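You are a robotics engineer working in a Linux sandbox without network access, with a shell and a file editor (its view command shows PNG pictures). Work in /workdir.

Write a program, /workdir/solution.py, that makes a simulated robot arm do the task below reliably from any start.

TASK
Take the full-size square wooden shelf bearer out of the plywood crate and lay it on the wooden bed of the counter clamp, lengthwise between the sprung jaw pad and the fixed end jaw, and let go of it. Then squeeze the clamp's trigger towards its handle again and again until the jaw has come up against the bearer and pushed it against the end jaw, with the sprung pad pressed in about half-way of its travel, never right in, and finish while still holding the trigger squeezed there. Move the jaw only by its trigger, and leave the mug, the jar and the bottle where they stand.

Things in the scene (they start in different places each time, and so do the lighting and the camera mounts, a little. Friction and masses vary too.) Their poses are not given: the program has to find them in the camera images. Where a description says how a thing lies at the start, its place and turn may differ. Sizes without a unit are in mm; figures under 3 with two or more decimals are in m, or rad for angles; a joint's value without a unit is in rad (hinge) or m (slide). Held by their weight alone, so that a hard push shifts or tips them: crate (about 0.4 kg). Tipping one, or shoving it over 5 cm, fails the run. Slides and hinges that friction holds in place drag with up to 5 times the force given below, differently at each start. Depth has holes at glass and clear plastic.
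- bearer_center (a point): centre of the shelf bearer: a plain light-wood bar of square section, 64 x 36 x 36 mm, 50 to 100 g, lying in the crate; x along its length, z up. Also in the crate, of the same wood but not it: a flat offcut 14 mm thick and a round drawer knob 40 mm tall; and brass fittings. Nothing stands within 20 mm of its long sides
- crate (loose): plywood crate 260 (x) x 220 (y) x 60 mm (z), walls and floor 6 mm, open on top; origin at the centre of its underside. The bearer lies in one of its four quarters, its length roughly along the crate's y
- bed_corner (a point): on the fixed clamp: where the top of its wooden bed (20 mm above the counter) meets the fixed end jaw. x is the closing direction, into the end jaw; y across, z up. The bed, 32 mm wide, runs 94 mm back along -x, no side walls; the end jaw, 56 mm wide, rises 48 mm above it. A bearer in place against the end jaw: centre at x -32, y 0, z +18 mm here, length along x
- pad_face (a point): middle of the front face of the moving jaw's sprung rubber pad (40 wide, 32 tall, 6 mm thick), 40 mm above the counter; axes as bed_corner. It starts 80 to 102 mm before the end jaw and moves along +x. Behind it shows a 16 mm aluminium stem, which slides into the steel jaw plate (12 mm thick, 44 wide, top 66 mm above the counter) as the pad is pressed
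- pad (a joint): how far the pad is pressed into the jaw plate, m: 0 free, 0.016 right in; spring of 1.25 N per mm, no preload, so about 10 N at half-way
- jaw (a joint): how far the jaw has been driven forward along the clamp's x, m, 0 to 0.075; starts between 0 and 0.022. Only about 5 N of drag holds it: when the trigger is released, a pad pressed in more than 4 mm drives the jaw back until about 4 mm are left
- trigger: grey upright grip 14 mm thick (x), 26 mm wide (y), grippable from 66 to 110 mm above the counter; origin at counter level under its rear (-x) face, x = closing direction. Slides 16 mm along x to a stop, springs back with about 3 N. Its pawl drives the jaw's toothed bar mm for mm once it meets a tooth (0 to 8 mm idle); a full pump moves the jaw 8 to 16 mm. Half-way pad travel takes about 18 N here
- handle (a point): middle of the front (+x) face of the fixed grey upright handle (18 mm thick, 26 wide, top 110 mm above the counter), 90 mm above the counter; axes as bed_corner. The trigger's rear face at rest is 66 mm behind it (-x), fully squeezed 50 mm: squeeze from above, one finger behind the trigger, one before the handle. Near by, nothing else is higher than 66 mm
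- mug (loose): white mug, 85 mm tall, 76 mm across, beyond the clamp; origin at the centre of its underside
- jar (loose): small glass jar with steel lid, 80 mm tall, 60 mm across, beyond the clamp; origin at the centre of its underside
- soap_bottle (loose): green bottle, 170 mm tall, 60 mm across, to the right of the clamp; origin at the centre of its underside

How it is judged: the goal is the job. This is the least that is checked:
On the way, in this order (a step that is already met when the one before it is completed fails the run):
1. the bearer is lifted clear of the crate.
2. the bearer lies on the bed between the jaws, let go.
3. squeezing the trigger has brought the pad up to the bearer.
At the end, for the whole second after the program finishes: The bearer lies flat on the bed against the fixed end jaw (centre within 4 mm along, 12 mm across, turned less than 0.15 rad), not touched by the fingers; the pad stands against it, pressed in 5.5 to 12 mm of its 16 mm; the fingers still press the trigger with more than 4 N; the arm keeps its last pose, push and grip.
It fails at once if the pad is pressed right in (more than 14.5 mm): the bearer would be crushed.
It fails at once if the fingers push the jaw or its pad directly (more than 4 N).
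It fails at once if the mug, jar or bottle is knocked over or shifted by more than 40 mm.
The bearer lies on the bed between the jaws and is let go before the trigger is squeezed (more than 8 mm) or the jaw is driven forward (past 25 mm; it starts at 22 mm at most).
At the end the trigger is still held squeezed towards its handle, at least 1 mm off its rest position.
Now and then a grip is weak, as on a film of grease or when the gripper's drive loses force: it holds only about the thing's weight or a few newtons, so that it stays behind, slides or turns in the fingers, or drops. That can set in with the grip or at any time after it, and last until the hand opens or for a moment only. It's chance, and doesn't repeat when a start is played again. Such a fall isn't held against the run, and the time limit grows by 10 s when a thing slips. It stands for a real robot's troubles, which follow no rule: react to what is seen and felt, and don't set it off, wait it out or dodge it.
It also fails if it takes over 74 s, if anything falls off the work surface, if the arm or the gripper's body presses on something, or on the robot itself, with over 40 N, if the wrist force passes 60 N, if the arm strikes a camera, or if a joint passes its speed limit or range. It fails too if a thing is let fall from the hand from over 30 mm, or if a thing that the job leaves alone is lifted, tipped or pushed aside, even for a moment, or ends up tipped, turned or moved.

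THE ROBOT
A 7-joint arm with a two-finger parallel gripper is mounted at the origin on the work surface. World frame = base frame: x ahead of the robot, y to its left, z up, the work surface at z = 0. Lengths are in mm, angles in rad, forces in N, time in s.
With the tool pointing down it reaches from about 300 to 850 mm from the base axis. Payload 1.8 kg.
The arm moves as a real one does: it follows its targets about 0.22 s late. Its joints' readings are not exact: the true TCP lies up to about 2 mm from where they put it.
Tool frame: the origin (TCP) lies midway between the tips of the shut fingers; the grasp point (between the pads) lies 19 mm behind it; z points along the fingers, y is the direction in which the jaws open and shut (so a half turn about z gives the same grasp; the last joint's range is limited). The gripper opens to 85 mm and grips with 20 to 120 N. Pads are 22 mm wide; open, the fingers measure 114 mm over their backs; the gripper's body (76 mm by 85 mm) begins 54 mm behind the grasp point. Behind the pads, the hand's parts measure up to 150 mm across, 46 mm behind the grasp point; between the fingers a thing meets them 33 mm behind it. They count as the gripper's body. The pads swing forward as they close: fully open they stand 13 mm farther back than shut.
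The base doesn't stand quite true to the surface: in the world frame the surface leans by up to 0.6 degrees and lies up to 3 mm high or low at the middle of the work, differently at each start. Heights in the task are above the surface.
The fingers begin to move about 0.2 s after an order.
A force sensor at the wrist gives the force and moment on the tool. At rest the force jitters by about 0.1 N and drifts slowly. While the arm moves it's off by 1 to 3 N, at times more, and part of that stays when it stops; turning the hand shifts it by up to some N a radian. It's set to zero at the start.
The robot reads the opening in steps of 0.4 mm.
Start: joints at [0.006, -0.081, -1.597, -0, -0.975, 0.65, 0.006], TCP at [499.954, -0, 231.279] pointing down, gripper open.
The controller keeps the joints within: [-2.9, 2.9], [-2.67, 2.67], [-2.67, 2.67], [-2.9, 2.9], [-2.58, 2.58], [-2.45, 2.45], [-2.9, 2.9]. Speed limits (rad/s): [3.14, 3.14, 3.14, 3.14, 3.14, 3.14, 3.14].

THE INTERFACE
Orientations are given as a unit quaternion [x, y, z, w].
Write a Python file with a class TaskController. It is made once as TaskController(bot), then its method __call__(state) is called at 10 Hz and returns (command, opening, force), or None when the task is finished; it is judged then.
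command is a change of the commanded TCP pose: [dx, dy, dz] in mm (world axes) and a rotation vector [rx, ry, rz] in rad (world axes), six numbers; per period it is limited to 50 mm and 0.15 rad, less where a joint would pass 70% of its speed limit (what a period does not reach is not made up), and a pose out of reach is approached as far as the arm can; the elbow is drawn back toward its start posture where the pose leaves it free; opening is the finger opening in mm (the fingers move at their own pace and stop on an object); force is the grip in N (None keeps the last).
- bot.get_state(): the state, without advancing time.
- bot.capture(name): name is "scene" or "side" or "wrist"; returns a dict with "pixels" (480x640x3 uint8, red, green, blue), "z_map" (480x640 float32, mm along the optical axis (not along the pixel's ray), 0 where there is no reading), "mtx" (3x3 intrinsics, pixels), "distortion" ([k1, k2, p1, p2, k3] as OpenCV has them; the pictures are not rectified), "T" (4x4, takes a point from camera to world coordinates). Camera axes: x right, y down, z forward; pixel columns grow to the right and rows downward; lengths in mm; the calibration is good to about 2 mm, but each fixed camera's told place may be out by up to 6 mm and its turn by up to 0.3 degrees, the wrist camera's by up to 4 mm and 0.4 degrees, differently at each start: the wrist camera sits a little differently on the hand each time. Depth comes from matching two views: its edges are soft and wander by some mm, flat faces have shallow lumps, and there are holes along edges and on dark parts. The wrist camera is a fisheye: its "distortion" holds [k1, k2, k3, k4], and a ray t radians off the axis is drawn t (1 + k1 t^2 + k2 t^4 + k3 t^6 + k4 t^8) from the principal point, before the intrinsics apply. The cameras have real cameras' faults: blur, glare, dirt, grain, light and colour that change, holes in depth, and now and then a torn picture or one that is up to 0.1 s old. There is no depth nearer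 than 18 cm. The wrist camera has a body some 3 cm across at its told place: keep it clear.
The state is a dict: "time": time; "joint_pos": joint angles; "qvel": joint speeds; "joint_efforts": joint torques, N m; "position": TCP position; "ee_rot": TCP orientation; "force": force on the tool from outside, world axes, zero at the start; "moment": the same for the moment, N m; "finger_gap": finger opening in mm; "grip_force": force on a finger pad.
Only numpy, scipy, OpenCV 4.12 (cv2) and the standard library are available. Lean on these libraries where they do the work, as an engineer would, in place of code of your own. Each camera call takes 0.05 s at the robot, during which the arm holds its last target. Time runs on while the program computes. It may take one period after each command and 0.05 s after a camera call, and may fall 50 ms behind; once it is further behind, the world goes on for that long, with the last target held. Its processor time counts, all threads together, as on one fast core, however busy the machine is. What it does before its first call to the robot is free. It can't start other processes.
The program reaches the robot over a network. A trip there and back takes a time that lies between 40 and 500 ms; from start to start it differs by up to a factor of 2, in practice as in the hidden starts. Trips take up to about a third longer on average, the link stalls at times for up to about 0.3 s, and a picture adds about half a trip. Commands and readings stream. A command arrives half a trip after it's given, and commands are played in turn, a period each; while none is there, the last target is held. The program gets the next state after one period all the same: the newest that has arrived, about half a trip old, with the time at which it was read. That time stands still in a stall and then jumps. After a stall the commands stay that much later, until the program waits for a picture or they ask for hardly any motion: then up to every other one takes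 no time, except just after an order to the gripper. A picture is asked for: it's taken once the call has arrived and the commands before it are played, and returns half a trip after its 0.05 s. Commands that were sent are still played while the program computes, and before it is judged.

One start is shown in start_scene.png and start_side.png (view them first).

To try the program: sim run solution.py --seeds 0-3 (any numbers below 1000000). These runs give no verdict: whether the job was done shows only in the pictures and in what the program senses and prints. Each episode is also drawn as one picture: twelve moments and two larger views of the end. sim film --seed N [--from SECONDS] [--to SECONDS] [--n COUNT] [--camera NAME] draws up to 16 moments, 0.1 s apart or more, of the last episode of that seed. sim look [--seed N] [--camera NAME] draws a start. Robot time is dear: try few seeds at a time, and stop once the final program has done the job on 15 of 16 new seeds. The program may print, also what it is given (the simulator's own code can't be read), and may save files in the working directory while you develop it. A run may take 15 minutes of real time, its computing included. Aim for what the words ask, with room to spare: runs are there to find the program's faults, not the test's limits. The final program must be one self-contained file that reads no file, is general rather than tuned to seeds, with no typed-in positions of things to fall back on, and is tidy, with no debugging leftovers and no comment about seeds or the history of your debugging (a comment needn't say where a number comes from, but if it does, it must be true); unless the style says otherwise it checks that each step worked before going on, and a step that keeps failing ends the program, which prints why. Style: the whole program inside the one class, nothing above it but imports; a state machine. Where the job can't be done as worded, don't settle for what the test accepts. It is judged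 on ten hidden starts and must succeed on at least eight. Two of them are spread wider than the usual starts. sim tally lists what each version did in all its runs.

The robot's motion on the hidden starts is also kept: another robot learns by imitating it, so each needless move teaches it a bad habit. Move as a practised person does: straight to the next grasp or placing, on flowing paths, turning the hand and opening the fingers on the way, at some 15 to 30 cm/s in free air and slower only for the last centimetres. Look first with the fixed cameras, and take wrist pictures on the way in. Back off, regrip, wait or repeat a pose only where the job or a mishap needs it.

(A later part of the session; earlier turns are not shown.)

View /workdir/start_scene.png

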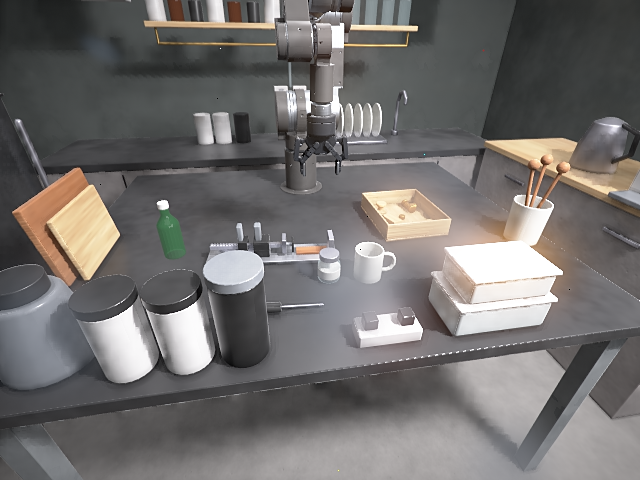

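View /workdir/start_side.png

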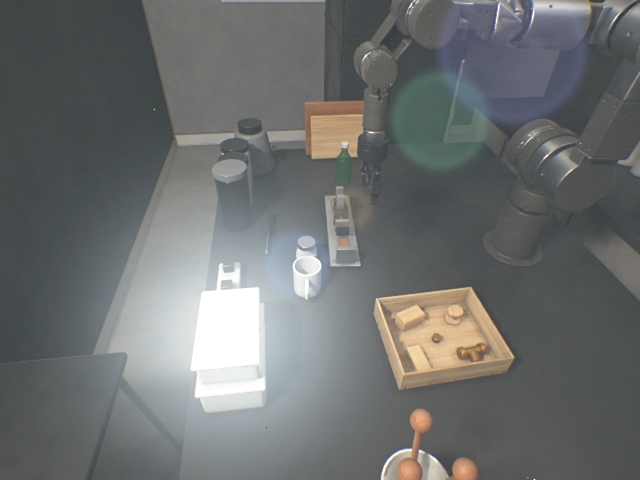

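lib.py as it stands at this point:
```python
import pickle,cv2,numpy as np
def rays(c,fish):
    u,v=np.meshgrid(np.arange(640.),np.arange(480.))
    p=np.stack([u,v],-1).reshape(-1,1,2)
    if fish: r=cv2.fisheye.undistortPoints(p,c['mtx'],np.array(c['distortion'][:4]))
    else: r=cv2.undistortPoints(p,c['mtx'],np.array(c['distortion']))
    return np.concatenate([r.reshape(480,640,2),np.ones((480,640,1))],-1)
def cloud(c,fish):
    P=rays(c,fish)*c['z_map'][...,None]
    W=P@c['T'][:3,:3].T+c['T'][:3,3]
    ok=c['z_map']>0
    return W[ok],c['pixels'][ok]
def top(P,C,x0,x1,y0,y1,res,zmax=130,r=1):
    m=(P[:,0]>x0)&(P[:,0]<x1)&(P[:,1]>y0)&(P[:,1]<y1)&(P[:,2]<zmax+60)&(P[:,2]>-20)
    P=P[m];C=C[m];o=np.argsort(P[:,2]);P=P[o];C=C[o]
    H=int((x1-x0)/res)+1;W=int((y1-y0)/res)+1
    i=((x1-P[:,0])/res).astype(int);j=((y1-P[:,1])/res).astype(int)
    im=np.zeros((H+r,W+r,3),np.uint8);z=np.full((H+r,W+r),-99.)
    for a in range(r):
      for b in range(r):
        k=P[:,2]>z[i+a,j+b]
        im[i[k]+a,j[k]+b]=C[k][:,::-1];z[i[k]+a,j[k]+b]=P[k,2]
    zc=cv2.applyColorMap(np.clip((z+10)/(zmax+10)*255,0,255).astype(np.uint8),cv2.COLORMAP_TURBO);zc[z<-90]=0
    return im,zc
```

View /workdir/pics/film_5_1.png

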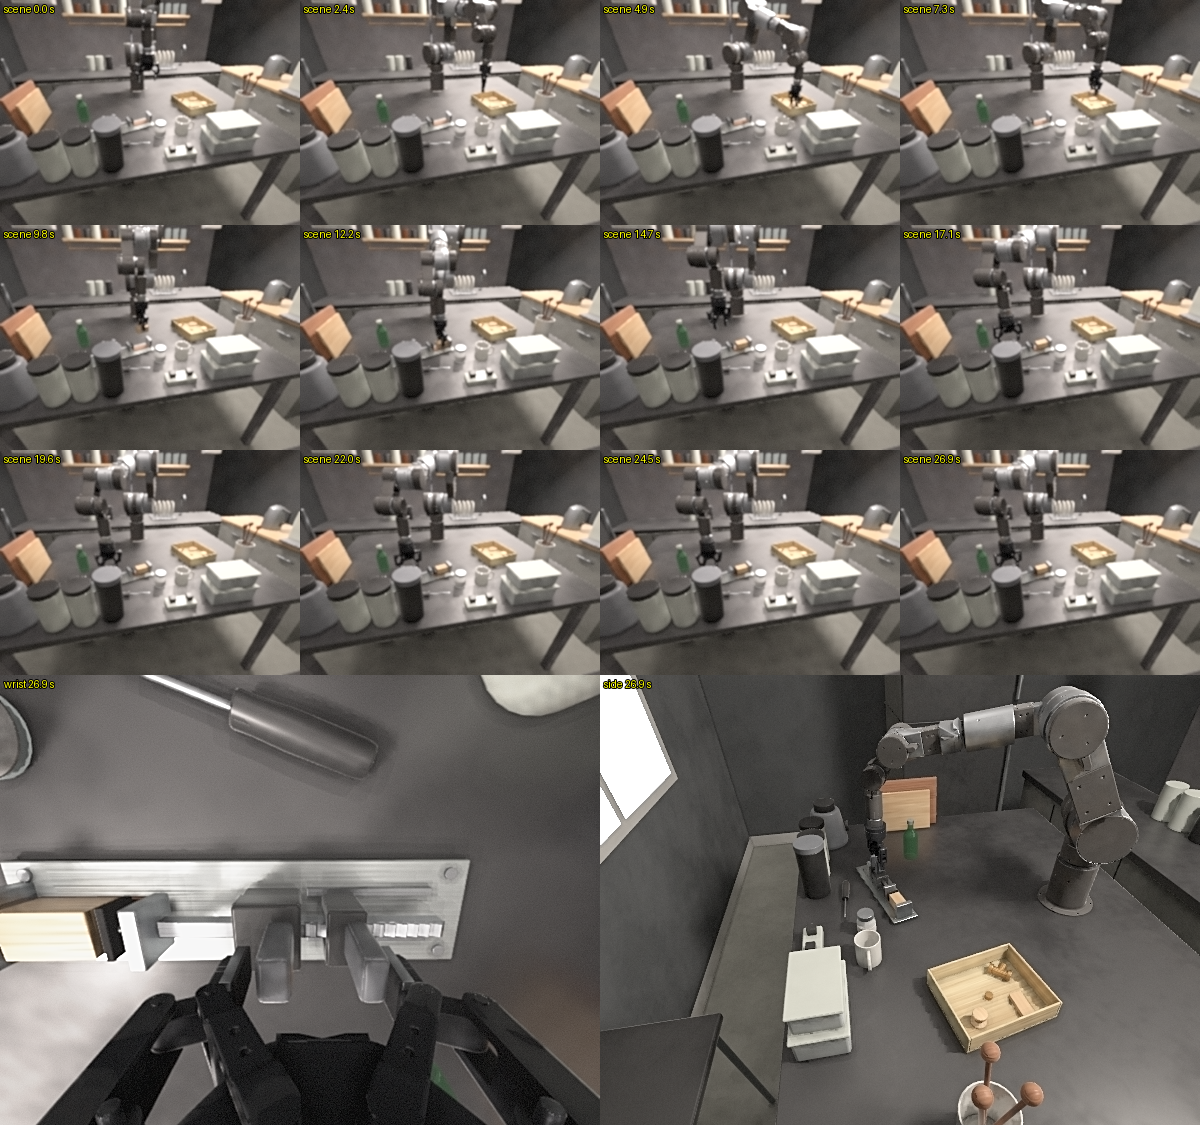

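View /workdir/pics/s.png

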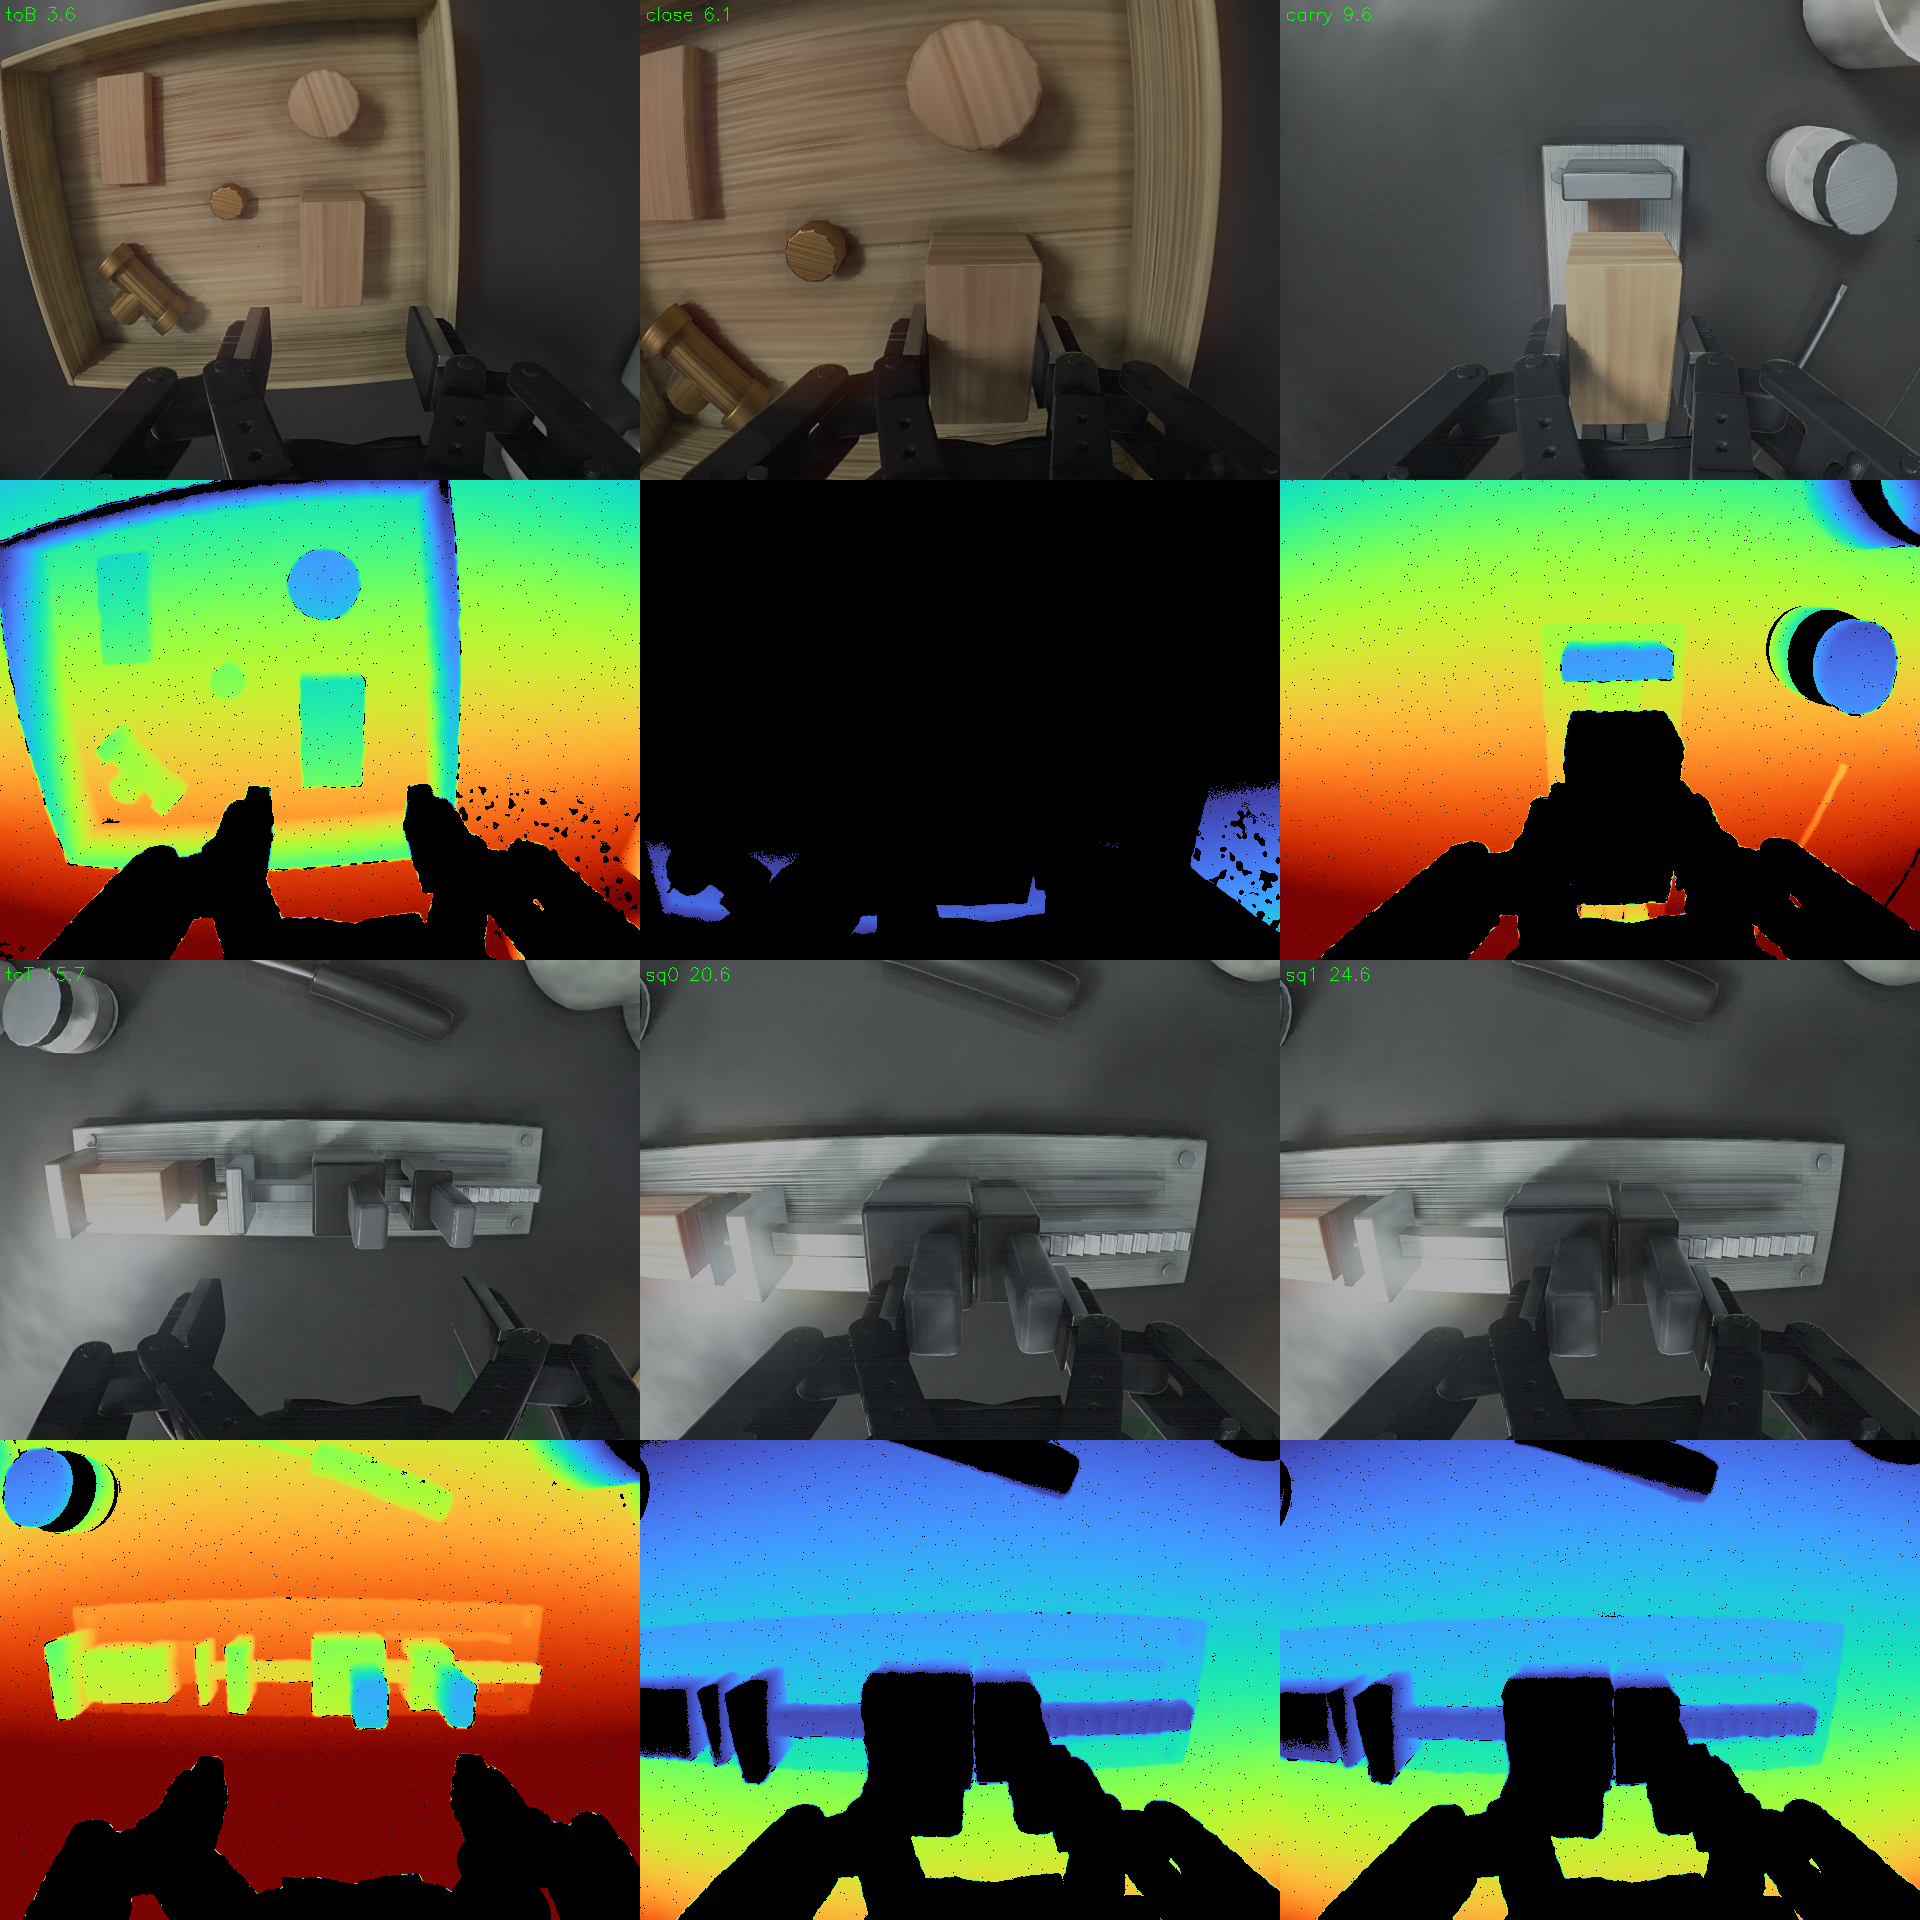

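```bash
cd /workdir; cat > v4.py <<'E'
from lib import *
from base import TaskController as T
log,shots=pickle.load(open('d/x_582.pkl','rb'))
class B:
    def capture(s,n): return s.s
b=B();t=T(b);b.s=shots[2][3];t._cloud('wrist')
c=np.array([580.20293587,-12.24509568,0.69053736,1.84274941])
rows=[]
for k in (6,7,8):
    b.s=shots[k][3]; P=t._cloud('wrist'); Q=t._local(P,c)
    a,bb=top(Q[:,[1,0,2]]*[-1,1,1],np.zeros((len(Q),3),np.uint8),-60,60,-380,40,0.25,r=5)
    pr=np.zeros((480,a.shape[1],3),np.uint8)
    for x in range(-380,40,10): cv2.line(pr,(int((40-x)/.25),0),(int((40-x)/.25),500),(60,60,60) if x%50 else (0,120,0))
    for z in range(0,130,10): cv2.line(pr,(0,int(470-z/.25)),(2000,int(470-z/.25)),(60,60,60) if z%50 else (0,120,0))
    for s,col in ((abs(Q[:,1])<4,(255,255,255)),((abs(Q[:,1])>11)&(abs(Q[:,1])<18),(0,200,255))):
        q=Q[s&(Q[:,0]>-380)&(Q[:,0]<40)&(Q[:,2]<115)&(Q[:,2]>-2)]
        for d in(0,1): pr[(470-q[:,2]/.25).astype(int),((40-q[:,0])/.25).astype(int)-d]=col
    rows+=[bb[40:-40],pr[:] if k==6 else pr[230:]] if k<8 else [pr[230:]]
cv2.imwrite('pics/c.png',np.vstack(rows))
E
python3 v4.py
```

View /workdir/pics/c.png

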